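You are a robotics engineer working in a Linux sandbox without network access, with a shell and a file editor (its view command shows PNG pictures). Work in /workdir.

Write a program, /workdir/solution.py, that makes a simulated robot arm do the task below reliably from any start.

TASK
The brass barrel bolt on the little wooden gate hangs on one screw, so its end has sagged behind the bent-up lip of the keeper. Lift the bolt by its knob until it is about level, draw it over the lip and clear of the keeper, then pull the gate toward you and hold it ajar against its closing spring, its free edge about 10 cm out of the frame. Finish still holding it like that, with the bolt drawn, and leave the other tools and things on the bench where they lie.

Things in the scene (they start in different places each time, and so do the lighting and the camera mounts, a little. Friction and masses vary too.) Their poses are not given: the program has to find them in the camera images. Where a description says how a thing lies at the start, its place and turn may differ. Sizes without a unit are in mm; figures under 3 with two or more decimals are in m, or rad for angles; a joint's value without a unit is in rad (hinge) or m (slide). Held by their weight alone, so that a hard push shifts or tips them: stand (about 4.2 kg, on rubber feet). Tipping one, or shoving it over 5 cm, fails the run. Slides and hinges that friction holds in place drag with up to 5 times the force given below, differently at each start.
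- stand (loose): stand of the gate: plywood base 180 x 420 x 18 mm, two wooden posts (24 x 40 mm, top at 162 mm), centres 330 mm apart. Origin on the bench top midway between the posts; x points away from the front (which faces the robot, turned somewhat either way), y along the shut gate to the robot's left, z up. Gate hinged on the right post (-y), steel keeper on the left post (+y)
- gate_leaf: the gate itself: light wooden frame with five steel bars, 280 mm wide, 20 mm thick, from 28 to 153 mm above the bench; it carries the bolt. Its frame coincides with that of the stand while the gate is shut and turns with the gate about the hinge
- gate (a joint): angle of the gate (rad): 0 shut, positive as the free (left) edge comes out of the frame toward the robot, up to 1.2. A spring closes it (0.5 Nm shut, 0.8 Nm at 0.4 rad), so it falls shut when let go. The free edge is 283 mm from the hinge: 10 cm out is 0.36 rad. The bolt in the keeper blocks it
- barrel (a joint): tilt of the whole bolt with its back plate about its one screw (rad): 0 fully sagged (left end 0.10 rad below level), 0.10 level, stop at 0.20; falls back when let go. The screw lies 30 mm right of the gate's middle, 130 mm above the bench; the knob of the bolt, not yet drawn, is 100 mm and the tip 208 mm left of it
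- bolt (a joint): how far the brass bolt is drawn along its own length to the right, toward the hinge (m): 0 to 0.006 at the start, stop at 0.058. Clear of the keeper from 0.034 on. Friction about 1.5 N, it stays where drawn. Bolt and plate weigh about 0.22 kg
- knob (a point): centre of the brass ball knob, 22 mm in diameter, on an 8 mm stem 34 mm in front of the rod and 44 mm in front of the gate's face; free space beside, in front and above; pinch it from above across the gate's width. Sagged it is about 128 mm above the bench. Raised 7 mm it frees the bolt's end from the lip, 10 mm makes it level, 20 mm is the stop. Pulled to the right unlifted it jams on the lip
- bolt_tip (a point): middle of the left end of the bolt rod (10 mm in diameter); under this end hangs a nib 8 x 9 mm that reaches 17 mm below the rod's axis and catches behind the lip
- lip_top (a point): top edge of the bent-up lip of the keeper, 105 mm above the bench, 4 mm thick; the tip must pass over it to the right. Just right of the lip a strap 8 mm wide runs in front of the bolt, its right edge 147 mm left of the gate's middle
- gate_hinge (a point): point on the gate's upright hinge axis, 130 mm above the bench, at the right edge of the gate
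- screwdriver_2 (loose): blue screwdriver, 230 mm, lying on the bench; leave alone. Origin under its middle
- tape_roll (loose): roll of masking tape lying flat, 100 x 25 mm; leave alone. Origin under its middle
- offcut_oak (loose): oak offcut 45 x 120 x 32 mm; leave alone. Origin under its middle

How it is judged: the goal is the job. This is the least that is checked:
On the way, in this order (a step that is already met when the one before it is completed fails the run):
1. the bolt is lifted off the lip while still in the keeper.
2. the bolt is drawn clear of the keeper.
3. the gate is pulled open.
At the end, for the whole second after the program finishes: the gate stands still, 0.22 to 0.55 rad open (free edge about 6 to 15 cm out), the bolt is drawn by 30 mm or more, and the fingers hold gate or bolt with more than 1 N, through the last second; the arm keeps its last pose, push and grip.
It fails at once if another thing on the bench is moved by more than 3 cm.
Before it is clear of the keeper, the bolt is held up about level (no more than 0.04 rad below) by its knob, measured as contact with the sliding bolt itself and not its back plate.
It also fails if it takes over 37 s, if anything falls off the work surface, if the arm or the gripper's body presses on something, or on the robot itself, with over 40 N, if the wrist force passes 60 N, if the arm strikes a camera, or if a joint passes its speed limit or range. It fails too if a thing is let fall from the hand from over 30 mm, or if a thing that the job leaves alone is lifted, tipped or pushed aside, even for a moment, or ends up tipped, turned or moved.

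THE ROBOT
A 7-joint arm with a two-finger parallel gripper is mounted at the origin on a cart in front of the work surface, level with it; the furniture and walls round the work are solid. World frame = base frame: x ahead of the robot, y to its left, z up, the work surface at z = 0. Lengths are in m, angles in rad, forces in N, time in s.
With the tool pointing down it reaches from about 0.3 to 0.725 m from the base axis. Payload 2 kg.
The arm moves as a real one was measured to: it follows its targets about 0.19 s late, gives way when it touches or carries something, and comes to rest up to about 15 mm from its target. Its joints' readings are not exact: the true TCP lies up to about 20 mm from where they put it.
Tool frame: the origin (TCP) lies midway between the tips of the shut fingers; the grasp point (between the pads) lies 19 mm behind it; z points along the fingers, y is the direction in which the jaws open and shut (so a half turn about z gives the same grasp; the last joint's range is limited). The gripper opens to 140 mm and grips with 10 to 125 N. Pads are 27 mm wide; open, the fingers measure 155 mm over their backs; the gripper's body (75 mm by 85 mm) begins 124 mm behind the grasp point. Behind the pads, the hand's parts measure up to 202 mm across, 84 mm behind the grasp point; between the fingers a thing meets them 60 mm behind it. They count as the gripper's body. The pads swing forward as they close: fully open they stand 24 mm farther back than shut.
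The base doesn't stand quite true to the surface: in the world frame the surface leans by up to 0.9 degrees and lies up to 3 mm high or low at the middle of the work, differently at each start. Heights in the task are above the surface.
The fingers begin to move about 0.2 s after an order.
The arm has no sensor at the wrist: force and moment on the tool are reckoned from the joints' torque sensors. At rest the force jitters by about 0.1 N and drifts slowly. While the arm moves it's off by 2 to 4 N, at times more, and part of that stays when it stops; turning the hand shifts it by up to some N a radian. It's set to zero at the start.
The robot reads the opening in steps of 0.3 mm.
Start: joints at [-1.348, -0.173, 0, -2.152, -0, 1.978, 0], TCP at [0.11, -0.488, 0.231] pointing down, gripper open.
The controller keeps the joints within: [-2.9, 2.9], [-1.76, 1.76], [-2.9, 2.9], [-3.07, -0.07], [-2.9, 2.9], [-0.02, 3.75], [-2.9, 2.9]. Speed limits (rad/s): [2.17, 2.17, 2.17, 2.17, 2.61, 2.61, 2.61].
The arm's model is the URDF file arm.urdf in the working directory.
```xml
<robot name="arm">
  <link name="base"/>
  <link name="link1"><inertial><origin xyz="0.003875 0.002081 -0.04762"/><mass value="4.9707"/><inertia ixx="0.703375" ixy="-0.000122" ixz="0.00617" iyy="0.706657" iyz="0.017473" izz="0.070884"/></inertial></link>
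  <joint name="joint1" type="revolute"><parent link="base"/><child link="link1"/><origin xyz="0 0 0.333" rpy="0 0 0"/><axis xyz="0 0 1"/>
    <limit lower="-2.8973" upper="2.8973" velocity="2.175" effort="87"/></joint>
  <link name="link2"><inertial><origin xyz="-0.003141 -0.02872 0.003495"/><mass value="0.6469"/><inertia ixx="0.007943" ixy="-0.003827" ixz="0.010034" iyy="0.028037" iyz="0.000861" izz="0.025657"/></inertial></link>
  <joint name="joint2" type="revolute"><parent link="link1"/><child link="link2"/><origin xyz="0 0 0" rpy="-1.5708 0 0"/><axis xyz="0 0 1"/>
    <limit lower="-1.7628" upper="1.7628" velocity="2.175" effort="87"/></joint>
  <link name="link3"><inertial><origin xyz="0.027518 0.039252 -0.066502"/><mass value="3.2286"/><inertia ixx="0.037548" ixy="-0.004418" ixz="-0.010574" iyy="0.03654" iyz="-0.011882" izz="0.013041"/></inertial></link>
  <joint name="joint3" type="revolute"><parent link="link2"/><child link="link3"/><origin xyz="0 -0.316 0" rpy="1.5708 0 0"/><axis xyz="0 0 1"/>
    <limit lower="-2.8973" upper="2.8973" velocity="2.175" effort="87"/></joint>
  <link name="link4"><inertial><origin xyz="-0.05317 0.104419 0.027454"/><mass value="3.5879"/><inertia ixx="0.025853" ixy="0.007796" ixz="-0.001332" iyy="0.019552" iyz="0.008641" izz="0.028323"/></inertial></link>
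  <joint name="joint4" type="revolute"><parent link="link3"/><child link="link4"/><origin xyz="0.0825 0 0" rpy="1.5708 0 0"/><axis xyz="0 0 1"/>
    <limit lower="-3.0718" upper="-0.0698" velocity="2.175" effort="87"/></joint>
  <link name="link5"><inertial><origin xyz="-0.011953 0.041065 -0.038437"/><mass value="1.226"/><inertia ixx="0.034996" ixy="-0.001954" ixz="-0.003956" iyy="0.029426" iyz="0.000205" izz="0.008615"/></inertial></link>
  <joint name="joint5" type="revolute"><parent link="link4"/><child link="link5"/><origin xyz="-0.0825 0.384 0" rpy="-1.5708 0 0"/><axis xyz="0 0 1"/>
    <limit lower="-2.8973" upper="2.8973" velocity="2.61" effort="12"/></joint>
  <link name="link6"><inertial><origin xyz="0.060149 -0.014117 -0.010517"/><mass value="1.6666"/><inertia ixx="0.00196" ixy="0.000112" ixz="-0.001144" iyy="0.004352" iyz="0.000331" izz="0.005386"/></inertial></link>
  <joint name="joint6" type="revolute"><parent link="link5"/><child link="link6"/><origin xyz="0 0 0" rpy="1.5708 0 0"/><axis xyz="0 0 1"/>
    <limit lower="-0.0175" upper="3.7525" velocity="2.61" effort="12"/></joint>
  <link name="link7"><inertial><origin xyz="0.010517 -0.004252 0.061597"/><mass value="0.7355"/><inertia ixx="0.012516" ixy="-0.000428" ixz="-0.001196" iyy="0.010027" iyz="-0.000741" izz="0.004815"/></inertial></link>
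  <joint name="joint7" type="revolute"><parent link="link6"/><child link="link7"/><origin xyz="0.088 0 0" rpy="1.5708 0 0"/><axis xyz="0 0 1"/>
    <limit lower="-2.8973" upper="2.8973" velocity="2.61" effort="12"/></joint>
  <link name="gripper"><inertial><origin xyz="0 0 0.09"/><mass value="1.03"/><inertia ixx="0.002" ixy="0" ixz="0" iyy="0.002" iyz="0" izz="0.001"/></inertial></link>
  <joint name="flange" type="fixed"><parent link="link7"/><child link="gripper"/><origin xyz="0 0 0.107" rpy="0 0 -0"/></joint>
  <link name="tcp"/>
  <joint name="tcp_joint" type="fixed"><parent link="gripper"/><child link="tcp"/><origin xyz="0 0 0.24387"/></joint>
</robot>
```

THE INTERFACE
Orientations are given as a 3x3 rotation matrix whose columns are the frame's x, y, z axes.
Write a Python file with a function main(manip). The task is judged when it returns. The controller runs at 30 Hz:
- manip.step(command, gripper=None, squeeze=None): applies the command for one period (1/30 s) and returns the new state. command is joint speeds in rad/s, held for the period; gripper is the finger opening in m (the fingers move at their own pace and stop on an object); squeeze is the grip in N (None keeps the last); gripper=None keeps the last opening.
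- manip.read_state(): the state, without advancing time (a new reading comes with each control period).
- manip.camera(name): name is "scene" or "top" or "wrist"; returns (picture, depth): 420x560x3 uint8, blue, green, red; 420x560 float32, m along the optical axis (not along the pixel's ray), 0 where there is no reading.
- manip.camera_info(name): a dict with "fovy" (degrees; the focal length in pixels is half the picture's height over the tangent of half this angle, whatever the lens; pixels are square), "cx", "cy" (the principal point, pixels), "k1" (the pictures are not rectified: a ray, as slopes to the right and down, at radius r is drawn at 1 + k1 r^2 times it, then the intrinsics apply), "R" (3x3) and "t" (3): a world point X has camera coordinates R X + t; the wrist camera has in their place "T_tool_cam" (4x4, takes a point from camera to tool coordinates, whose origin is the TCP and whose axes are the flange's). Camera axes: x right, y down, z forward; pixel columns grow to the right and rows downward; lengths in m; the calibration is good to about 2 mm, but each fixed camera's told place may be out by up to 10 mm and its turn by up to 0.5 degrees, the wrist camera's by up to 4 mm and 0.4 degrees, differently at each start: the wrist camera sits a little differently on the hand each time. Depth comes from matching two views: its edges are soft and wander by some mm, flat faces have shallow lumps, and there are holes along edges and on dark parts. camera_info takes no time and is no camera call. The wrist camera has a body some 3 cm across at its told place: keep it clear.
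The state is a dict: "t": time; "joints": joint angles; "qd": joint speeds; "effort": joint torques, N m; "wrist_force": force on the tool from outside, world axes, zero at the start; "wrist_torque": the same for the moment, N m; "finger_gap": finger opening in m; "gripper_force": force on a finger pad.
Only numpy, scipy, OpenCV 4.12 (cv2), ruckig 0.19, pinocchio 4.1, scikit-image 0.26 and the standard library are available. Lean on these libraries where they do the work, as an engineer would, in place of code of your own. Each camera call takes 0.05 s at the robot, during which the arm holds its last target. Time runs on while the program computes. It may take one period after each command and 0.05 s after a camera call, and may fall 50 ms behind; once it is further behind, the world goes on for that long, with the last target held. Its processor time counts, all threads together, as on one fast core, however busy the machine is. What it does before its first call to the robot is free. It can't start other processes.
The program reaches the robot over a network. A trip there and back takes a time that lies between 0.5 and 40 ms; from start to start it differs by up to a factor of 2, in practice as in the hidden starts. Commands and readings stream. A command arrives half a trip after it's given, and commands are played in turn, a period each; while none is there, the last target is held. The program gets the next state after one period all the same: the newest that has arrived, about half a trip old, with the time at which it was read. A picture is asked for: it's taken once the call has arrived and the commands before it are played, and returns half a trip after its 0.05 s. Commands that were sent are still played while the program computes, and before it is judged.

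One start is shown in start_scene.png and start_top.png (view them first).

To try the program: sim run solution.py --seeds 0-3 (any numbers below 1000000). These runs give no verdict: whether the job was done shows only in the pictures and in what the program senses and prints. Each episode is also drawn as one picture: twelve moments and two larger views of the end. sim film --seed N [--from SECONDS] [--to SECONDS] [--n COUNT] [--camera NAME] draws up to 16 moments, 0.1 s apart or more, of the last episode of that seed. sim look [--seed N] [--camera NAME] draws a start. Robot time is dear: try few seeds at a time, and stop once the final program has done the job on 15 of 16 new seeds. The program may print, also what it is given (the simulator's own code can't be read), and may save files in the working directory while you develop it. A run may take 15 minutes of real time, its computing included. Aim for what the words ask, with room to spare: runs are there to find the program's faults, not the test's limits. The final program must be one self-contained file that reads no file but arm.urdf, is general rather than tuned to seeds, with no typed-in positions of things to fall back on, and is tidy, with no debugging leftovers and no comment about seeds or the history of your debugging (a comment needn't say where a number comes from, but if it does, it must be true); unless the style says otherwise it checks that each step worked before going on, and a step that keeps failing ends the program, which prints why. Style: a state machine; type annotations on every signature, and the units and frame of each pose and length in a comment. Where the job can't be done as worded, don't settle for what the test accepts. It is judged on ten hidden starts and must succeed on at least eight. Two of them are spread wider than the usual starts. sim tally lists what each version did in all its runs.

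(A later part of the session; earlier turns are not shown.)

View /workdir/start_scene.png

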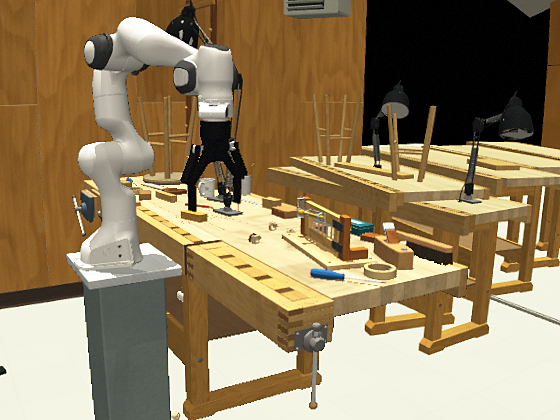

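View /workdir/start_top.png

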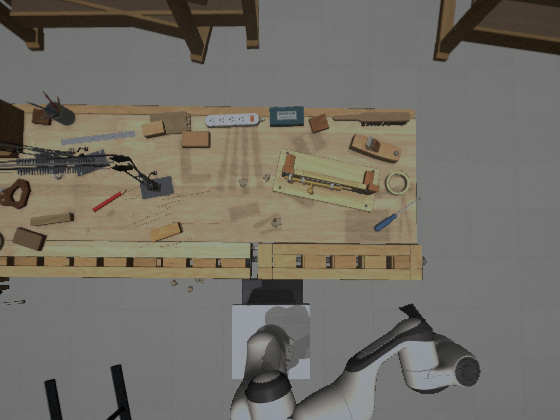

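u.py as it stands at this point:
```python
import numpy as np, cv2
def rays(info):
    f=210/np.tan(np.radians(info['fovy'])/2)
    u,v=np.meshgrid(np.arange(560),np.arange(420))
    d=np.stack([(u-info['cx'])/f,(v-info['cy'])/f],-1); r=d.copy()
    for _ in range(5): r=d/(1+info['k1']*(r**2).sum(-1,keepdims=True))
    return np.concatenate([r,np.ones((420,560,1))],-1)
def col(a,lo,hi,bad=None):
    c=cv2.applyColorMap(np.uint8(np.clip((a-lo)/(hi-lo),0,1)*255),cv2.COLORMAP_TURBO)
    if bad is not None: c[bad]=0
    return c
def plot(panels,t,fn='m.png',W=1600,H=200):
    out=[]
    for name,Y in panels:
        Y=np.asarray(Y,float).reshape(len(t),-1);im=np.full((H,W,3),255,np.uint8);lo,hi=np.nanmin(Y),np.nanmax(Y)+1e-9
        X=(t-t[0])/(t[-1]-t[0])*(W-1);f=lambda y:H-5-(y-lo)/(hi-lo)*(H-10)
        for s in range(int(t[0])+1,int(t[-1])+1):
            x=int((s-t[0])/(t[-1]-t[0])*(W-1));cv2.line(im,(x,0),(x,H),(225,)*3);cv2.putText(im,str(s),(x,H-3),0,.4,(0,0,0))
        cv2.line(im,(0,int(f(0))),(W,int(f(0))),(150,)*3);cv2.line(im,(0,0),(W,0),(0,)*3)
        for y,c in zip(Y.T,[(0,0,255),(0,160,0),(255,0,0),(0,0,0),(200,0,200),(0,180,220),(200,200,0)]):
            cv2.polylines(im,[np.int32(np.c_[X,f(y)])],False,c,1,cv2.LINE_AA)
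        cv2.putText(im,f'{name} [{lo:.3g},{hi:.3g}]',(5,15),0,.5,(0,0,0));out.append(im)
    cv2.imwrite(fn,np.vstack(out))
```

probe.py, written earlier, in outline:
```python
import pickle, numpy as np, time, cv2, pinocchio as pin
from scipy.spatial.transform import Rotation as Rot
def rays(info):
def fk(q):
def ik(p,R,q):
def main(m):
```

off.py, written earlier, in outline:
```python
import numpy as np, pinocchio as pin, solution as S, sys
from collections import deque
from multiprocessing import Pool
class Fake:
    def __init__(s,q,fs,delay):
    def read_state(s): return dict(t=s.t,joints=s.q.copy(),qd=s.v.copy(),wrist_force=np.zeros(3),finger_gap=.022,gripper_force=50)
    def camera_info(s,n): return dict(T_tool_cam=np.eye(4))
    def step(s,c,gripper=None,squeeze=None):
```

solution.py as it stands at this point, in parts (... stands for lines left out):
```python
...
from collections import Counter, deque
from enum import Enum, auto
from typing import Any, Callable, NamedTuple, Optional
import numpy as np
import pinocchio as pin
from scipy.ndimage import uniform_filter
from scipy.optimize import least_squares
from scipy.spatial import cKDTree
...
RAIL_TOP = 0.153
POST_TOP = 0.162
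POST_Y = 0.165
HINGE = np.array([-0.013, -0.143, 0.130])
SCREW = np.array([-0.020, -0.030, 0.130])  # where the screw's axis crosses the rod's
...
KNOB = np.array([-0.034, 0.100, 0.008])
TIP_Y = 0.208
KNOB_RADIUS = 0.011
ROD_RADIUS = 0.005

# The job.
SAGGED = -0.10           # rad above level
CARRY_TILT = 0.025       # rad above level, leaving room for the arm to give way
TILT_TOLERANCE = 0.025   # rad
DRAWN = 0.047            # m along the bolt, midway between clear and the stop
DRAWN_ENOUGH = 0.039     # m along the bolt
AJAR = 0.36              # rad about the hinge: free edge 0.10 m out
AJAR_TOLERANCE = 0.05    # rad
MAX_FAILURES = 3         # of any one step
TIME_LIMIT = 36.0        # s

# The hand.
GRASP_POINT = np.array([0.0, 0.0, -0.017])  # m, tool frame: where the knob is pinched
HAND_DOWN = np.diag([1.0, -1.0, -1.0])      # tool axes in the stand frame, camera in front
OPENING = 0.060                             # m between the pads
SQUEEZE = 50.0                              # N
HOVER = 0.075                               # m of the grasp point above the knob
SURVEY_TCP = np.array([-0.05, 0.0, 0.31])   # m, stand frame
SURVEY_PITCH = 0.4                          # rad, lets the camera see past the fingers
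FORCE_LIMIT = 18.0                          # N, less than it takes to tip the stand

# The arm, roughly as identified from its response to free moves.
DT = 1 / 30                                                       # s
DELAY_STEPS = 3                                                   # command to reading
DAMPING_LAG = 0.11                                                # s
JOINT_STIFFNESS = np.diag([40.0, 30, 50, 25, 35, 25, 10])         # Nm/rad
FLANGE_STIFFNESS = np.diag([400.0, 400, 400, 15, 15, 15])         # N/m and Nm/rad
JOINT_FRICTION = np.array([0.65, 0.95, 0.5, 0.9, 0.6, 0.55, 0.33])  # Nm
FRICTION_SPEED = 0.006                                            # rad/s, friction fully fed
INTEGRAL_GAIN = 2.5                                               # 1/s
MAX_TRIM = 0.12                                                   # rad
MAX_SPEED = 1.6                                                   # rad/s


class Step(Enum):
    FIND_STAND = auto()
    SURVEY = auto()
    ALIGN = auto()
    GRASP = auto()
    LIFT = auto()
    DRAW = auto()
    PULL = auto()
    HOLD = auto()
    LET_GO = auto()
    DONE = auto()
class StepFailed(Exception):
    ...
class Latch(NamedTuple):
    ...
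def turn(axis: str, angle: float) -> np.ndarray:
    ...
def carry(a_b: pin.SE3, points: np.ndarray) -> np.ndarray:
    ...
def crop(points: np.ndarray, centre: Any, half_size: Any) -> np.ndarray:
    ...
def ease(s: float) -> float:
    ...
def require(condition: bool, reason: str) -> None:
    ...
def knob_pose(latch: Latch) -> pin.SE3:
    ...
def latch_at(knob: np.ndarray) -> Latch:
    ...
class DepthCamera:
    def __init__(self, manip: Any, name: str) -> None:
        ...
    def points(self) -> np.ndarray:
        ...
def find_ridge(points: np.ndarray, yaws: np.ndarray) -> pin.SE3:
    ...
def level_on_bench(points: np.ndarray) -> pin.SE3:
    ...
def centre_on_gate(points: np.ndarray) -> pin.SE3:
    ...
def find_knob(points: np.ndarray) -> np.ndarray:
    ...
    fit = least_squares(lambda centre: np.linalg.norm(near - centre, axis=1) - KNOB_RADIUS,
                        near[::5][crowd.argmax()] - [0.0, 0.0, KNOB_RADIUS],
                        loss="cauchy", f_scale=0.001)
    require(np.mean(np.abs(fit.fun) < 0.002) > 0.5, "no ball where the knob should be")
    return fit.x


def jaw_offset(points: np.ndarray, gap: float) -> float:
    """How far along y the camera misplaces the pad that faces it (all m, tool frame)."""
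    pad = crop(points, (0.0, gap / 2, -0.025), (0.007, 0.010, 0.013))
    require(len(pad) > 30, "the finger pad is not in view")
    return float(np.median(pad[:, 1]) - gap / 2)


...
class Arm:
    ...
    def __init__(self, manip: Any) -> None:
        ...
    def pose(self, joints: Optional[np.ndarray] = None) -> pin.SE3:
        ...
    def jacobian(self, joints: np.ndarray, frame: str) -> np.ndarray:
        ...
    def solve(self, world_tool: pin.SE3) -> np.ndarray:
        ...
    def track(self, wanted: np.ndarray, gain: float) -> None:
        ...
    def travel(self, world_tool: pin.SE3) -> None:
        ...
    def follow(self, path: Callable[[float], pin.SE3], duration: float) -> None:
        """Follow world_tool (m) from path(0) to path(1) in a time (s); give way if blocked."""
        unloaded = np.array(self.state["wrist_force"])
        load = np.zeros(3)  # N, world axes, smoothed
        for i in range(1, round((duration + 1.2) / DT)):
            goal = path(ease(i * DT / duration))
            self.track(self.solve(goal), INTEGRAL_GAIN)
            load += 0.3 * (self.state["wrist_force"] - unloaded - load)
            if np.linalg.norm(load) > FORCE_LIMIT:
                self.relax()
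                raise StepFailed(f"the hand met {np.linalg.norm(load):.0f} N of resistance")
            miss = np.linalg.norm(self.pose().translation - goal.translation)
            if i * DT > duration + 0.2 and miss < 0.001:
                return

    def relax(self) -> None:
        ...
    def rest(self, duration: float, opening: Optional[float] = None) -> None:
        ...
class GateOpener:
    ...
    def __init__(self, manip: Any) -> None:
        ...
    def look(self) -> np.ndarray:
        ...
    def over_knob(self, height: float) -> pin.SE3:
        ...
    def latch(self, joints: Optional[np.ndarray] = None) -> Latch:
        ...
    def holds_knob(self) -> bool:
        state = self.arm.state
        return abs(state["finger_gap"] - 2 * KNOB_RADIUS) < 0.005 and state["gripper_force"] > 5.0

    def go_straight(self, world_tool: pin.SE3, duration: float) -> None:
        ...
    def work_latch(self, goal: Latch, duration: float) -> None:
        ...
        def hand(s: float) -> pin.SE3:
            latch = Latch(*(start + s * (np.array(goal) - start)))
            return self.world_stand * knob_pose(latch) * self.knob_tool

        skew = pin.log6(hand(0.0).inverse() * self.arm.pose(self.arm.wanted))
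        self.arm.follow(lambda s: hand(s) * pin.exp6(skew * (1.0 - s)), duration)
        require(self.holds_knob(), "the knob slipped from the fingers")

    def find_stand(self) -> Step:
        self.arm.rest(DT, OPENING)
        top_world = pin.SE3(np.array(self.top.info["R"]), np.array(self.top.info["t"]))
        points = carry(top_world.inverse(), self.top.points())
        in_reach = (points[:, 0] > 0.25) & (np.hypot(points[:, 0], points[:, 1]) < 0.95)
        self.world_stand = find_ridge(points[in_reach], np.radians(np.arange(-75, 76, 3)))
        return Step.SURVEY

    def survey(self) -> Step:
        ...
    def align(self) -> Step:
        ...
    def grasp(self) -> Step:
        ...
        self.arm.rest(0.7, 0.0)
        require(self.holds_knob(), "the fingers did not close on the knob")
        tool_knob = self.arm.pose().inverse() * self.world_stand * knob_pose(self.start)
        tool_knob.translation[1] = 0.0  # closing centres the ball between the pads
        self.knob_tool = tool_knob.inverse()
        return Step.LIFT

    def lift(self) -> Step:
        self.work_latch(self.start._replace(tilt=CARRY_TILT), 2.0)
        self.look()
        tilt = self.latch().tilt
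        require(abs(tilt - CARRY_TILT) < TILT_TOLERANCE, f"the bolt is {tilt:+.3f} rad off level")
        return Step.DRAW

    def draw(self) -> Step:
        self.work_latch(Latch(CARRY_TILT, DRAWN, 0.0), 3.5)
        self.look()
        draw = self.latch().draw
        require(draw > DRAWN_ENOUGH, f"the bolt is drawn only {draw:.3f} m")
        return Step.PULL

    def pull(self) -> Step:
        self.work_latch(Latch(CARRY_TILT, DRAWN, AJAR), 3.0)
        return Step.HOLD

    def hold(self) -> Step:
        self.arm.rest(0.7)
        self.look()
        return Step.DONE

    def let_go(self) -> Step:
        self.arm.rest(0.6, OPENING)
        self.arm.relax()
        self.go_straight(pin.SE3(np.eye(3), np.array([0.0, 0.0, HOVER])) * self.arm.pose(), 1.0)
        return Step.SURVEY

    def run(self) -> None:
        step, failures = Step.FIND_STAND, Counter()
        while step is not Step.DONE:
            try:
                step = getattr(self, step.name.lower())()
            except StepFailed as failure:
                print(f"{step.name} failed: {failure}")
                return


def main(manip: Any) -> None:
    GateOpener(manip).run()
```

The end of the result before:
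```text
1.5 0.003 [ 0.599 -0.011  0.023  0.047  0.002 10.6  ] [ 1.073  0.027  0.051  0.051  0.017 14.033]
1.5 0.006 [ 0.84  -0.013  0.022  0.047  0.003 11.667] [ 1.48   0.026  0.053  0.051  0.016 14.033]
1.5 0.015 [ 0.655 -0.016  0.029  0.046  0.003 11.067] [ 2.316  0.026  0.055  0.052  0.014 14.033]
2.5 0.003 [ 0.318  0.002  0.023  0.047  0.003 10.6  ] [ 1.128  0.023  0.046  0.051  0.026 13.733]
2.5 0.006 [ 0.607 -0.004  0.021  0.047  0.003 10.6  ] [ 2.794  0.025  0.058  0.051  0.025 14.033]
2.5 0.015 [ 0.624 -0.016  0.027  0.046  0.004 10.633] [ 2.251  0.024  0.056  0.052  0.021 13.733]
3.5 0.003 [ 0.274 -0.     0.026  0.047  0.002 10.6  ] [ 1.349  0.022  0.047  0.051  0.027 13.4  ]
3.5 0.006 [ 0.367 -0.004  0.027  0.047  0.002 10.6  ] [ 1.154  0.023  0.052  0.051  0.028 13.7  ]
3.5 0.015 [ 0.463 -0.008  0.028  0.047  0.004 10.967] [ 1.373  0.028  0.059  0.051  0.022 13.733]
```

```bash
cd /workdir; sed -i 's/^FRICTION_SPEED = 0.006/FRICTION_SPEED = 0.004/' solution.py
cat > hook.txt <<'E'

import pickle, time
class Rec:
    def __init__(s,m): s.m=m;s.L=[];s.I=[];s.g=None;s.name=''
    def read_state(s): return s.m.read_state()
    def camera_info(s,n): return s.m.camera_info(n)
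    def camera(s,n):
        r=s.m.camera(n);g=s.g;s.I.append(dict(step=s.name,cam=n,im=r[0],z=r[1],info=s.m.camera_info(n),st=g.arm.state,ws=g.world_stand.homogeneous.copy(),tc=g.tool_camera.homogeneous.copy(),kt=g.knob_tool.homogeneous.copy()));return r
    def step(s,c,**k):
        st=s.m.step(c,**k);s.L.append((s.name,s.g.arm.wanted.copy(),s.g.arm.target.copy(),st,tuple(s.g.latch(st['joints'])) if s.name in('lift','draw','pull','hold') else None));return st
def main(manip):
    r=Rec(manip);g=r.g=GateOpener(r)
    def wrap(n):
        f=getattr(GateOpener,n)
        def w(self):
            r.name=n
            try: return f(self)
            finally:
                s=g.arm.state
                print(n,round(s['t'],1),(g.world_stand.translation.round(3),pin.rpy.matrixToRpy(g.world_stand.rotation).round(3),round(g.start.draw,4)) if n in('find_stand','survey','align') else (np.round(g.latch(),4),round(s['finger_gap'],4),round(s['gripper_force'])),s['wrist_force'].round(1))
        setattr(GateOpener,n,w)
    for s in Step:
        if s is not Step.DONE: wrap(s.name.lower())
    try: g.run()
    finally:
        fn='data/r%d.pkl'%(time.time()*1000);print(fn);pickle.dump((r.L,r.I),open(fn,'wb'))
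E
cat solution.py hook.txt > dev.py; sim run dev.py --seeds 1-2 | sed 's/array//g'
```

```text
seed 1: ran (23.49 s, 0.06 s of it while the program computed)
  peaks (forces smoothed over 0.04 s; joint_speed as a share of its limit): {'wrist_N': 9.84, 'joint_speed': 0.51}
  printed:
    find_stand 0.0 (([0.558, 0.112, 0.   ]), ([ 0.   , -0.   ,  0.733]), 0.0) [-0.  -0.   0.1]
    survey 3.2 (([0.578, 0.087, 0.009]), ([-0.016, -0.004,  0.689]), np.float64(0.0024)) [-2.2  7.1  0.1]
    align 5.5 (([0.577, 0.092, 0.009]), ([-0.016, -0.004,  0.689]), np.float64(0.0024)) [-0.8  8.6  0.8]
    grasp 9.2 (([-0.1   ,  0.0025, -0.    ]), 0.018, 50) [-0.4  7.1  1.1]
    lift 12.5 (([0.0179, 0.0036, 0.0052]), 0.018, 49) [ 3.2  5.7 -4.3]
    draw 17.2 (([0.0135, 0.0458, 0.0028]), 0.018, 49) [-5.8  8.  -4.3]
    pull 21.4 (([0.0201, 0.0468, 0.3546]), 0.018, 49) [ 1.2  9.7 -7.5]
    hold 22.2 (([0.0199, 0.0467, 0.3552]), 0.018, 49) [ 1.3  9.8 -7.2]
    data/r1799213930130.pkl
seed 2: ran (21.19 s, 0.05 s of it while the program computed)
  peaks (forces smoothed over 0.04 s; joint_speed as a share of its limit): {'wrist_N': 6.1, 'joint_speed': 0.51}
  printed:
    find_stand 0.0 (([0.587, 0.013, 0.   ]), ([ 0.   , -0.   ,  0.105]), 0.0) [-0.1 -0.1  0. ]
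    survey 3.2 (([0.595, 0.007, 0.011]), ([ 0.006, -0.03 ,  0.074]), np.float64(0.0035)) [ 0.1  0.9 -0.5]
    align 5.3 (([0.594, 0.006, 0.008]), ([ 0.006, -0.03 ,  0.074]), np.float64(0.0035)) [ 0.1  2.1 -0.5]
    grasp 8.8 (([-0.1   ,  0.0033,  0.    ]), 0.0183, 50) [-0.6  0.5 -1. ]
    lift 12.0 (([0.0206, 0.0044, 0.0014]), 0.0183, 49) [ 0.3  0.6 -4.4]
    draw 15.8 (([0.0288, 0.0465, 0.002 ]), 0.0183, 49) [ 1.5  5.7 -5.2]
    pull 19.1 (([0.0344, 0.0461, 0.3588]), 0.0183, 49) [ 4.9  3.1 -2.9]
    hold 19.9 (([0.0343, 0.0461, 0.3588]), 0.0183, 49) [ 4.9  3.2 -3. ]
    data/r1799213925433.pkl
seed 1 drawn, picture: /workdir/pics/film_5_1.png
seed 2 drawn, picture: /workdir/pics/film_5_2.png
2 run
```

View /workdir/pics/film_5_1.png

```bash
cd /workdir; cat > v3.py <<'E'
from u import *
import pickle,sys
rows=[]
for f in sys.argv[1:]:
    L,I=pickle.load(open(f,'rb'));a=[np.uint8(np.clip(i['im']*1.4,0,255)) for i in I if i['cam']=='wrist'][-6:]
    rows+=[np.hstack(a[:3]),np.hstack(a[3:])]
cv2.imwrite('m.png',np.vstack(rows))
E
python3 v3.py data/r*
```

View /workdir/m.png

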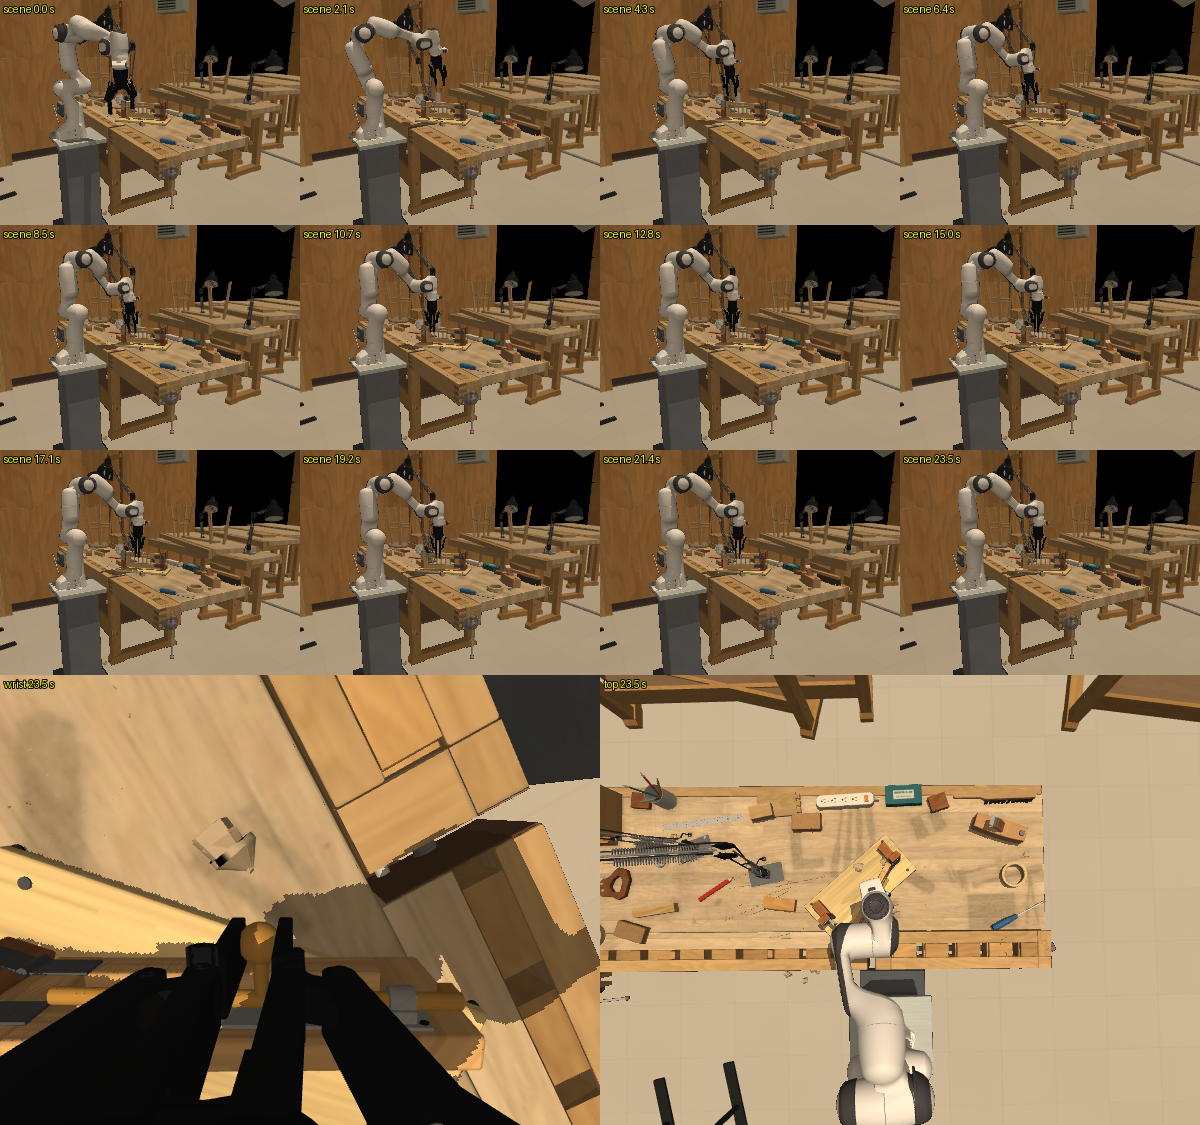

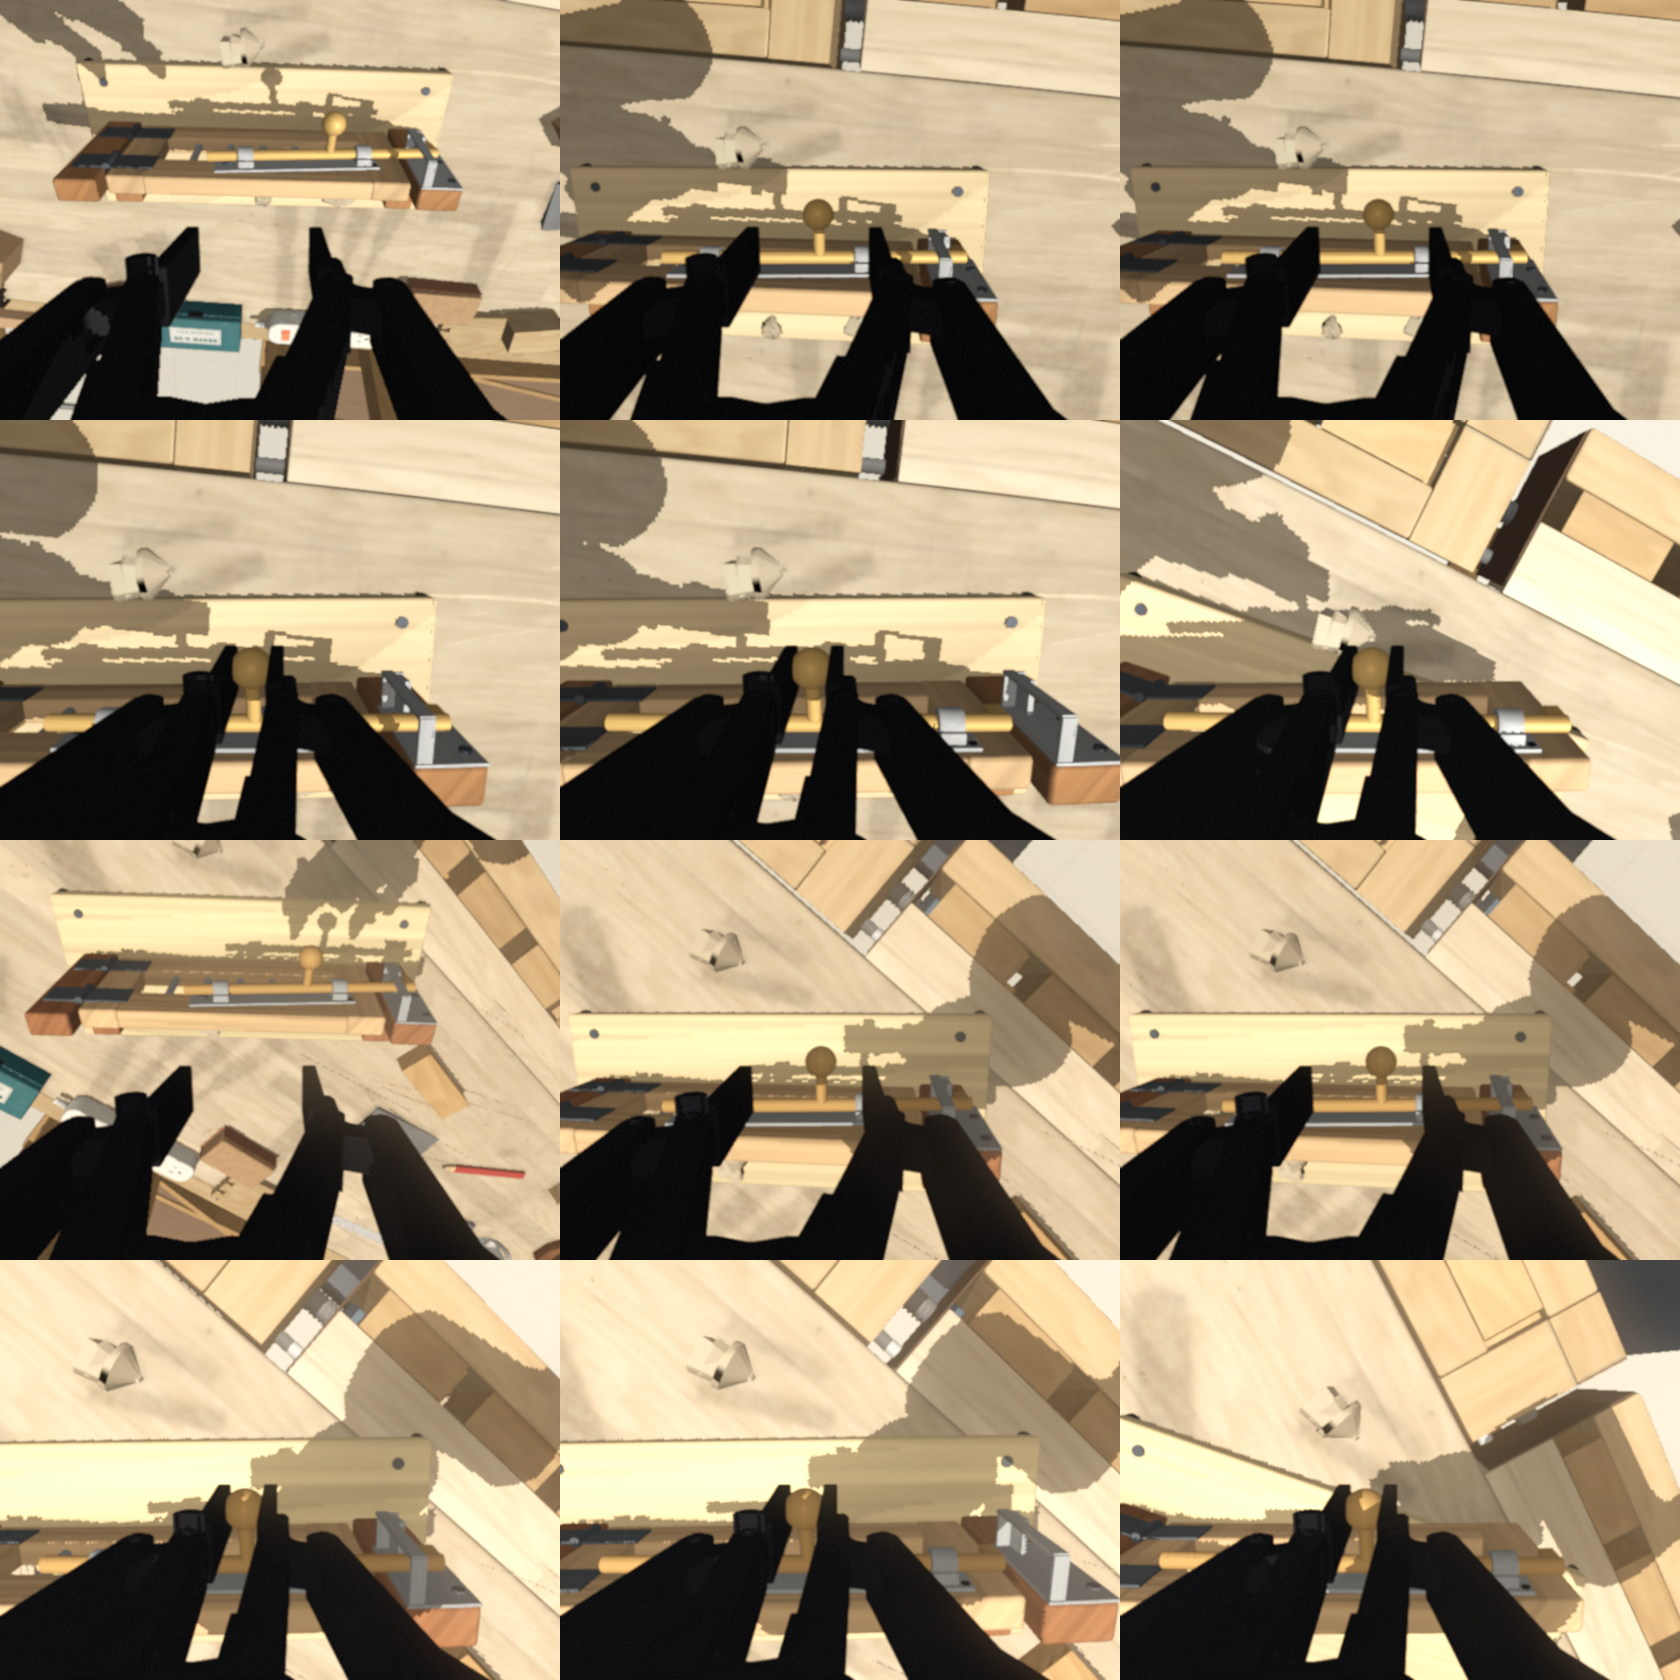

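```bash
cd /workdir; python3 - <<'E'
s=open('solution.py').read()
s=s.replace('''def jaw_offset(''','''def sight_bolt(points: np.ndarray, expected: Latch) -> Latch:
    """The latch as the rod's two ends show it beside the hand; points in m, stand frame."""
    knob_rod = pin.SE3(np.eye(3), np.array([-KNOB[0], 0.0, -KNOB[2]]))
    points = carry((knob_pose(expected) * knob_rod).inverse(), points[points[:, 2] > 0.1])
    ends = [crop(points, (-0.002, y, 0.004), (0.007, 0.025, 0.006)) for y in (-0.11, 0.095)]
    rod = np.vstack(ends)
    require(min(map(len, ends)) > 40, "the bolt has not followed the hand")

    def off_surface(axis: np.ndarray) -> np.ndarray:
        """Distances (m) from a rod with this offset (m) and slope, each in x and z."""
        return np.linalg.norm(rod[:, ::2] - axis[:2] - rod[:, [1]] * axis[2:], axis=1) - ROD_RADIUS

    fit = least_squares(off_surface, np.zeros(4), loss="cauchy", f_scale=0.0007,
                        x_scale=[0.001, 0.001, 0.01, 0.01])
    along = rod[np.abs(fit.fun) < 0.0015, 1]
    require(min(np.sum(along < 0), np.sum(along > 0)) > 30, "the bolt's ends cannot be made out")
    tip_shortfall = TIP_Y - KNOB[1] - np.percentile(along, 99.5)
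    return Latch(expected.tilt + fit.x[3], expected.draw + tip_shortfall, expected.swing - fit.x[2])


def jaw_offset(''')
s=s.replace('''        return abs(state["finger_gap"] - 2 * KNOB_RADIUS) < 0.005 and state["gripper_force"] > 5.0
''','''        return GRIP_GAP[0] < state["finger_gap"] < GRIP_GAP[1] and state["gripper_force"] > 5.0

    def seen_latch(self) -> Latch:
        """The latch as the wrist camera sees it once the arm is still."""
        self.arm.rest(0.2)
        points = self.look()
        return sight_bolt(points, self.latch())
''')
s=s.replace('''HOVER = 0.075 ''','''GRIP_GAP = (0.013, 0.026)                   # m, range of the gap when squeezing the ball
HOVER = 0.075 ''')
a=s.index('    def lift(self)');b=s.index('def main(')
s=s[:a]+'''    def lift(self) -> Step:
        self.work_latch(self.start._replace(tilt=CARRY_TILT), 2.0)
        tilt = self.seen_latch().tilt
        require(abs(tilt - CARRY_TILT) < TILT_TOLERANCE, f"the bolt is {tilt:+.3f} rad off level")
        return Step.DRAW

    def draw(self) -> Step:
        self.work_latch(Latch(CARRY_TILT, DRAWN, 0.0), 3.5)
        draw = self.seen_latch().draw
        require(draw > DRAWN_ENOUGH, f"the bolt is drawn only {draw:.3f} m")
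        return Step.PULL

    def pull(self) -> Step:
        self.work_latch(Latch(CARRY_TILT, DRAWN, AJAR), 3.0)
        swing = self.latch().swing
        require(abs(swing - AJAR) < AJAR_TOLERANCE, f"the gate came to {swing:.2f} rad")
        return Step.HOLD

    def hold(self) -> Step:
        self.arm.rest(0.5)
        seen = self.seen_latch()
        require(self.holds_knob(), "the knob slipped from the fingers")
        require(abs(seen.swing - AJAR) < AJAR_TOLERANCE, f"the gate stands at {seen.swing:.2f} rad")
        require(seen.draw > DRAWN_ENOUGH, f"the bolt slid back to {seen.draw:.3f} m")
        print(f"Holding the gate {seen.swing:.2f} rad open, bolt drawn {seen.draw:.3f} m.")
        return Step.DONE

    def let_go(self) -> Step:
        """Ease the gate shut and the bolt down if the hand has them, then back off upward."""
        if self.holds_knob():
            self.work_latch(self.latch()._replace(swing=0.0), 1.5)
            self.work_latch(self.latch()._replace(tilt=SAGGED), 0.8)
        self.arm.relax()
        self.arm.rest(0.6, OPENING)
        require(self.arm.state["finger_gap"] > OPENING - 0.01, "the fingers did not open")
        self.go_straight(pin.SE3(np.eye(3), np.array([0.0, 0.0, HOVER])) * self.arm.pose(), 1.0)
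        return Step.SURVEY

    def recovery(self, failed: Step) -> Step:
        """The step to go on with after this one has failed."""
        if failed in (Step.FIND_STAND, Step.SURVEY, Step.LET_GO):
            return failed
        if failed is Step.ALIGN:
            return Step.SURVEY
        if failed is Step.GRASP or not self.holds_knob():
            return Step.LET_GO
        if failed in (Step.LIFT, Step.DRAW):
            return Step.LIFT
        return Step.PULL if self.latch().swing > AJAR / 4 else Step.DRAW

    def run(self) -> None:
        actions = {Step.FIND_STAND: self.find_stand, Step.SURVEY: self.survey,
                   Step.ALIGN: self.align, Step.GRASP: self.grasp, Step.LIFT: self.lift,
                   Step.DRAW: self.draw, Step.PULL: self.pull, Step.HOLD: self.hold,
                   Step.LET_GO: self.let_go}
        step, failures = Step.FIND_STAND, Counter()
        while step is not Step.DONE:
            if self.arm.state["t"] > LAST_START:
                print(f"Stopping: no time left for {step.name}.")
                return
            try:
                step = actions[step]()
            except StepFailed as failure:
                print(f"{step.name} failed: {failure}.")
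                failures[step] += 1
                if failures[step] == MAX_FAILURES:
                    print(f"Giving up: {step.name} failed {MAX_FAILURES} times.")
                    return
                step = self.recovery(step)


'''+s[b:]
s=s.replace("TIME_LIMIT = 36.0        # s","LAST_START = 33.0        # s, after which no step is begun")
s=s.replace("TILT_TOLERANCE = 0.025 ","TILT_TOLERANCE = 0.035 ")
open('solution.py','w').write(s)
E
cat > an.py <<'E'
from u import *
import pickle,sys,solution as S,pinocchio as pin
from probe import fk
np.set_printoptions(suppress=True,precision=4,linewidth=200)
for f in sys.argv[1:]:
    L,I=pickle.load(open(f,'rb'));print(f)
    for i in I:
        if i['step'] in('lift','draw','hold'):
            T=pin.SE3(i['ws']).inverse()*fk(i['st']['joints']);P=S.carry(T*pin.SE3(i['tc']),(rays(i['info'])*i['z'][...,None])[i['z']>0])
            e=S.latch_at((T*pin.SE3(i['kt']).inverse()).translation)
            try: print('  ',i['step'],np.array(e),np.array(S.sight_bolt(P,e)))
            except S.StepFailed as x: print('  ',i['step'],np.array(e),x)
    d=np.array([l[4] for l in L if l[0]=='draw'])
    if len(d): k=d[d[:,1]<.037];print('   tilt in keeper',k[:,0].min().round(3),k[:,0].max().round(3),'max draw',d[:,1].max().round(4))
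L=[l for l in L if l[4]];t=np.array([l[3]['t'] for l in L]);A=np.array([l[4] for l in L])
plot([('tilt',A[:,0]),('draw',A[:,1]),('swing',A[:,2]),('F',[l[3]['wrist_force']-L[0][3]['wrist_force'] for l in L]),('err',[l[1]-l[3]['joints'] for l in L]),('tgt',[l[2]-l[1] for l in L])],t)
E
python3 an.py data/r*
```

View /workdir/m.png

```text
data/r1799213925433.pkl
   lift [0.0205 0.0044 0.0014] [0.0194 0.005  0.0035]
   draw [0.0289 0.0464 0.0019] [0.0282 0.047  0.0052]
   hold [0.0343 0.0461 0.3588] [0.0243 0.0475 0.3605]
   tilt in keeper 0.02 0.031 max draw 0.0465
data/r1799213930130.pkl
   lift [0.0179 0.0036 0.0052] [0.0222 0.004  0.0111]
   draw [0.0133 0.0458 0.0029] [0.0284 0.0463 0.0102]
   hold [0.02   0.0468 0.3552] [0.0383 0.0481 0.3542]
   tilt in keeper 0.016 0.027 max draw 0.0458
```

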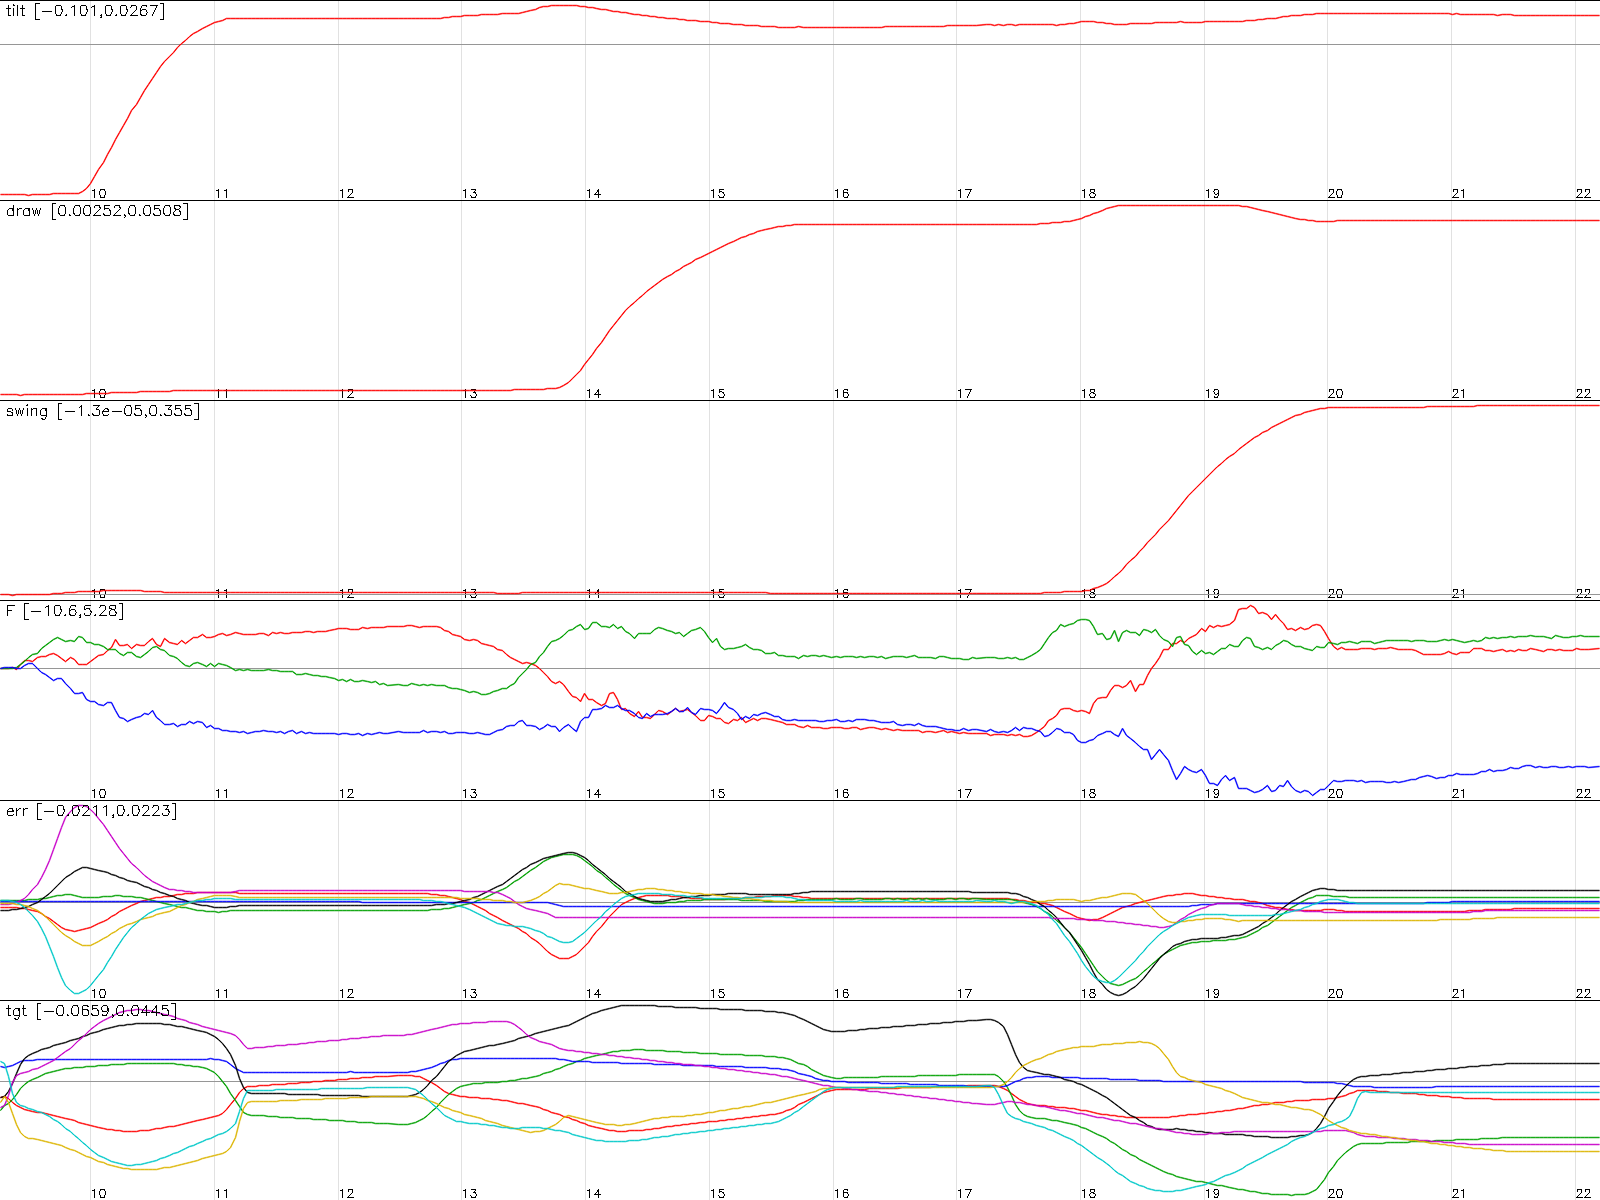

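```bash
cd /workdir; sed -i 's/miss < 0.001:/miss < 0.0015:/; s/^LAST_START = 33.0/LAST_START = 31.0/' solution.py
cat > reach.py <<'E'
from off import *
bad=[];mx=0;n=0
for x in (.4,.5,.6,.7,.76):
  for y in (-.35,-.2,0,.15,.3):
    for yaw in np.linspace(-1,1,9):
        g=S.GateOpener(Fake(np.array([-1.348,-.173,0,-2.152,0,1.978,0]),1,2));g.world_stand=W=pin.SE3(S.turn('z',yaw),np.array([x,y,0]));kt=(W*S.knob_pose(g.start)).inverse()*g.over_knob(0);n+=1
        for k,T in enumerate([W*pin.SE3(S.turn('y',-.4)@S.HAND_DOWN,S.SURVEY_TCP),g.over_knob(.075),g.over_knob(0)]+[W*S.knob_pose(S.Latch(.025,*a))*kt for a in((0,0),(.047,0),(.047,.36))]):
            try: g.arm.wanted=g.arm.solve(T)
            except S.StepFailed: bad.append((x,y,float(yaw),k,round(float(np.hypot(*g.over_knob(0).translation[:2])),2)));break
print(n,len(bad),bad)
E
python3 reach.py; mkdir -p old; mv data/r* old; cat solution.py hook.txt > dev.py; sim run dev.py --seeds 4-8 | sed 's/array//g'; python3 an.py data/r*
```

```text
225 31 [(0.4, 0, 1.0, 2, 0.31), (0.6, 0.3, -1.0, 1, 0.74), (0.7, -0.35, -1.0, 1, 0.78), (0.7, -0.35, 1.0, 0, 0.71), (0.7, 0.15, -1.0, 1, 0.76), (0.7, 0.15, -0.75, 1, 0.75), (0.7, 0.3, -1.0, 0, 0.82), (0.7, 0.3, -0.75, 1, 0.81), (0.7, 0.3, -0.5, 1, 0.79), (0.7, 0.3, -0.25, 1, 0.77), (0.76, -0.35, -1.0, 1, 0.83), (0.76, -0.35, -0.75, 1, 0.81), (0.76, -0.35, -0.5, 1, 0.79), (0.76, -0.35, 0.5, 4, 0.75), (0.76, -0.35, 0.75, 0, 0.75), (0.76, -0.35, 1.0, 0, 0.76), (0.76, -0.2, -1.0, 1, 0.8), (0.76, -0.2, -0.75, 1, 0.78), (0.76, -0.2, 1.0, 0, 0.7), (0.76, 0, -1.0, 1, 0.79), (0.76, 0, -0.75, 1, 0.77), (0.76, 0.15, -1.0, 1, 0.82), (0.76, 0.15, -0.75, 1, 0.8), (0.76, 0.15, -0.5, 1, 0.78), (0.76, 0.15, -0.25, 1, 0.76), (0.76, 0.3, -1.0, 0, 0.88), (0.76, 0.3, -0.75, 0, 0.86), (0.76, 0.3, -0.5, 1, 0.84), (0.76, 0.3, -0.25, 1, 0.82), (0.76, 0.3, 0.0, 1, 0.8), (0.76, 0.3, 0.25, 1, 0.78)]
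seed 4: ran (20.22 s, 0.06 s of it while the program computed)
  peaks (forces smoothed over 0.04 s; joint_speed as a share of its limit): {'wrist_N': 4.93, 'joint_speed': 0.52}
  printed:
    find_stand 0.0 (([ 0.661, -0.018,  0.   ]), ([ 0.   ,  0.   , -0.314]), 0.0) [ 0.  -0.1 -0. ]
    survey 3.2 (([ 0.687, -0.025,  0.013]), ([-0.003, -0.025, -0.305]), np.float64(0.0041)) [2.4 0.3 0. ]
    align 5.5 (([ 0.685, -0.025,  0.009]), ([-0.003, -0.025, -0.305]), np.float64(0.0041)) [ 4.  -1.   0.5]
    grasp 8.4 (([-0.1   ,  0.0031, -0.    ]), 0.0183, 49) [ 3.8  0.3 -0.6]
    lift 10.9 (([ 0.0253,  0.0036, -0.    ]), 0.0183, 49) [ 4.   1.4 -3.1]
    draw 14.9 (([ 0.0233,  0.0464, -0.0003]), 0.0183, 49) [ 6.2  5.4 -1.8]
    pull 18.1 (([0.0386, 0.0474, 0.3603]), 0.0183, 49) [10.5  3.  -1.3]
    Holding the gate 0.36 rad open, bolt drawn 0.049 m.
    hold 18.9 (([0.0388, 0.0474, 0.3602]), 0.0183, 49) [10.6  3.  -1.2]
    data/r1799216703235.pkl
seed 5: ran (21.14 s)
  peaks (forces smoothed over 0.04 s; joint_speed as a share of its limit): {'wrist_N': 6.33, 'joint_speed': 0.53}
  printed:
    find_stand 0.0 (([ 0.637, -0.   ,  0.   ]), ([ 0.   ,  0.   , -0.419]), 0.0) [-0.1 -0.1 -0.1]
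    survey 3.2 (([ 0.653, -0.004,  0.009]), ([ 0.023, -0.025, -0.41 ]), np.float64(0.0006)) [-2.1 -0.9 -2.2]
    align 5.5 (([ 0.649, -0.006,  0.007]), ([ 0.023, -0.025, -0.41 ]), np.float64(0.0006)) [ 0.6 -2.8 -0.2]
    grasp 8.3 (([-0.1,  0. , -0. ]), 0.0183, 49) [-2.  -2.5 -1.5]
    lift 10.9 (([ 0.027 ,  0.0005, -0.0004]), 0.0183, 49) [ 0.7 -1.  -3.9]
    draw 14.9 (([ 0.031 ,  0.0463, -0.0017]), 0.0183, 49) [ 2.7  3.9 -0.7]
    pull 19.1 (([0.0383, 0.0485, 0.3599]), 0.0183, 49) [ 4.4 -2.6 -0. ]
    Holding the gate 0.36 rad open, bolt drawn 0.050 m.
    hold 19.8 (([0.0382, 0.0485, 0.3599]), 0.0183, 49) [ 4.4 -2.7  0.2]
    data/r1799216704427.pkl
seed 6: ran (19.78 s, 0.05 s of it while the program computed)
  peaks (forces smoothed over 0.04 s; joint_speed as a share of its limit): {'wrist_N': 5.96, 'joint_speed': 0.47}
  printed:
    find_stand 0.0 (([ 0.525, -0.145,  0.   ]), ([ 0.   ,  0.   , -0.262]), 0.0) [-0. -0. -0.]
    survey 2.9 (([ 0.537, -0.146,  0.015]), ([-0.008, -0.019, -0.256]), np.float64(0.0063)) [-2.3  0.6 -1.3]
    align 5.1 (([ 0.537, -0.145,  0.014]), ([-0.008, -0.019, -0.256]), np.float64(0.0063)) [-5.  -0.5 -1.6]
    grasp 7.9 (([-0.1   ,  0.0051,  0.    ]), 0.018, 50) [-4.1 -1.  -2. ]
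    lift 10.4 (([0.0226, 0.0068, 0.0001]), 0.018, 50) [-3.1  0.2 -3.2]
    draw 14.5 (([ 0.0201,  0.0465, -0.0005]), 0.018, 50) [-2.4  4.4 -2.2]
    pull 17.7 (([0.0373, 0.0476, 0.3588]), 0.018, 50) [ 0.3  1.  -3. ]
    Holding the gate 0.36 rad open, bolt drawn 0.049 m.
    hold 18.5 (([0.0374, 0.0476, 0.3588]), 0.018, 50) [ 0.2  0.9 -3. ]
    data/r1799216702165.pkl
seed 7: ran (20.56 s, 0.05 s of it while the program computed)
  peaks (forces smoothed over 0.04 s; joint_speed as a share of its limit): {'wrist_N': 5.2, 'joint_speed': 0.57}
  printed:
    find_stand 0.0 (([0.553, 0.122, 0.   ]), ([ 0.   ,  0.   , -0.471]), 0.0) [-0.  0.  0.]
    survey 3.6 (([0.566, 0.122, 0.015]), ([ 0.036, -0.031, -0.5  ]), np.float64(0.0021)) [-1.8  1.7 -1.4]
    align 5.9 (([0.564, 0.121, 0.012]), ([ 0.036, -0.031, -0.5  ]), np.float64(0.0021)) [-0.4  0.3 -0.4]
    grasp 8.7 (([-0.1   ,  0.0018, -0.    ]), 0.018, 50) [-1.2  0.2 -0.7]
    lift 11.2 (([ 0.0309,  0.002 , -0.0006]), 0.018, 50) [-0.9  2.4 -3.7]
    draw 15.2 (([ 0.0366,  0.0467, -0.0012]), 0.018, 50) [ 0.9  3.  -0.3]
    pull 18.5 (([0.0499, 0.0468, 0.3583]), 0.018, 50) [2.7 3.  3.5]
    Holding the gate 0.36 rad open, bolt drawn 0.050 m.
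    hold 19.3 (([0.0499, 0.0468, 0.3582]), 0.018, 50) [2.7 3.  3.6]
    data/r1799216704021.pkl
seed 8: ran (20.4 s, 0.07 s of it while the program computed)
  peaks (forces smoothed over 0.04 s; joint_speed as a share of its limit): {'wrist_N': 6.85, 'joint_speed': 0.54}
  printed:
    find_stand 0.0 (([0.5  , 0.077, 0.   ]), ([ 0., -0.,  0.]), 0.0) [ 0.  -0.1  0. ]
    survey 3.3 (([0.518, 0.086, 0.012]), ([ 0.005, -0.025, -0.014]), np.float64(0.0062)) [4.9 1.5 0.8]
    align 5.6 (([0.516, 0.088, 0.008]), ([ 0.005, -0.025, -0.014]), np.float64(0.0062)) [ 5.9  1.3 -0.9]
    grasp 8.5 (([-0.1   ,  0.0056,  0.    ]), 0.018, 50) [ 4.5  1.2 -0.8]
    lift 11.0 (([0.0261, 0.0067, 0.0005]), 0.018, 50) [ 4.7  2.6 -2.9]
    draw 15.0 (([ 0.0298,  0.0462, -0.001 ]), 0.018, 50) [ 5.8 10.1 -1.3]
    pull 18.2 (([0.039 , 0.0478, 0.3579]), 0.018, 50) [8.3 7.8 1. ]
    Holding the gate 0.37 rad open, bolt drawn 0.050 m.
    hold 19.0 (([0.0388, 0.0478, 0.3579]), 0.018, 50) [8.5 7.9 1.2]
    data/r1799216743598.pkl
seed 4 drawn, picture: /workdir/pics/film_10_4.png
seed 5 drawn, picture: /workdir/pics/film_10_5.png
seed 6 drawn, picture: /workdir/pics/film_10_6.png
seed 7 drawn, picture: /workdir/pics/film_10_7.png
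seed 8 drawn, picture: /workdir/pics/film_10_8.png
5 run
data/r1799216702165.pkl
   lift [0.0226 0.0068 0.0001] [0.0205 0.0075 0.0033]
   draw [ 0.0202  0.0465 -0.0005] [0.0244 0.047  0.0034]
   hold [0.0373 0.0477 0.3589] [0.0264 0.0492 0.3582]
   tilt in keeper 0.022 0.027 max draw 0.0465
data/r1799216703235.pkl
   lift [ 0.0254  0.0036 -0.0001] [ 0.0191  0.0051 -0.0012]
   draw [ 0.0233  0.0464 -0.0003] [0.0191 0.0479 0.0004]
   hold [0.0385 0.0474 0.3603] [0.0178 0.0492 0.3584]
   tilt in keeper 0.024 0.026 max draw 0.0464
data/r1799216704021.pkl
   lift [ 0.0308  0.002  -0.0006] [ 0.0188  0.0039 -0.0002]
   draw [ 0.0364  0.0467 -0.0012] [ 0.0463  0.0489 -0.0083]
   hold [0.0499 0.0468 0.3582] [0.0492 0.0496 0.362 ]
   tilt in keeper 0.027 0.033 max draw 0.0467
data/r1799216704427.pkl
   lift [ 0.0271  0.0004 -0.0004] [ 0.0163  0.0015 -0.0005]
   draw [ 0.0309  0.0463 -0.0017] [ 0.0166  0.0472 -0.    ]
   hold [0.0379 0.0485 0.3599] [0.0053 0.05   0.3585]
   tilt in keeper 0.027 0.034 max draw 0.0463
data/r1799216743598.pkl
   lift [0.0261 0.0067 0.0005] [0.0189 0.0083 0.0018]
   draw [ 0.0298  0.0462 -0.0011] [0.0202 0.0475 0.0016]
   hold [0.0386 0.0478 0.358 ] [0.0535 0.0503 0.3652]
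   tilt in keeper 0.026 0.032 max draw 0.0462
```

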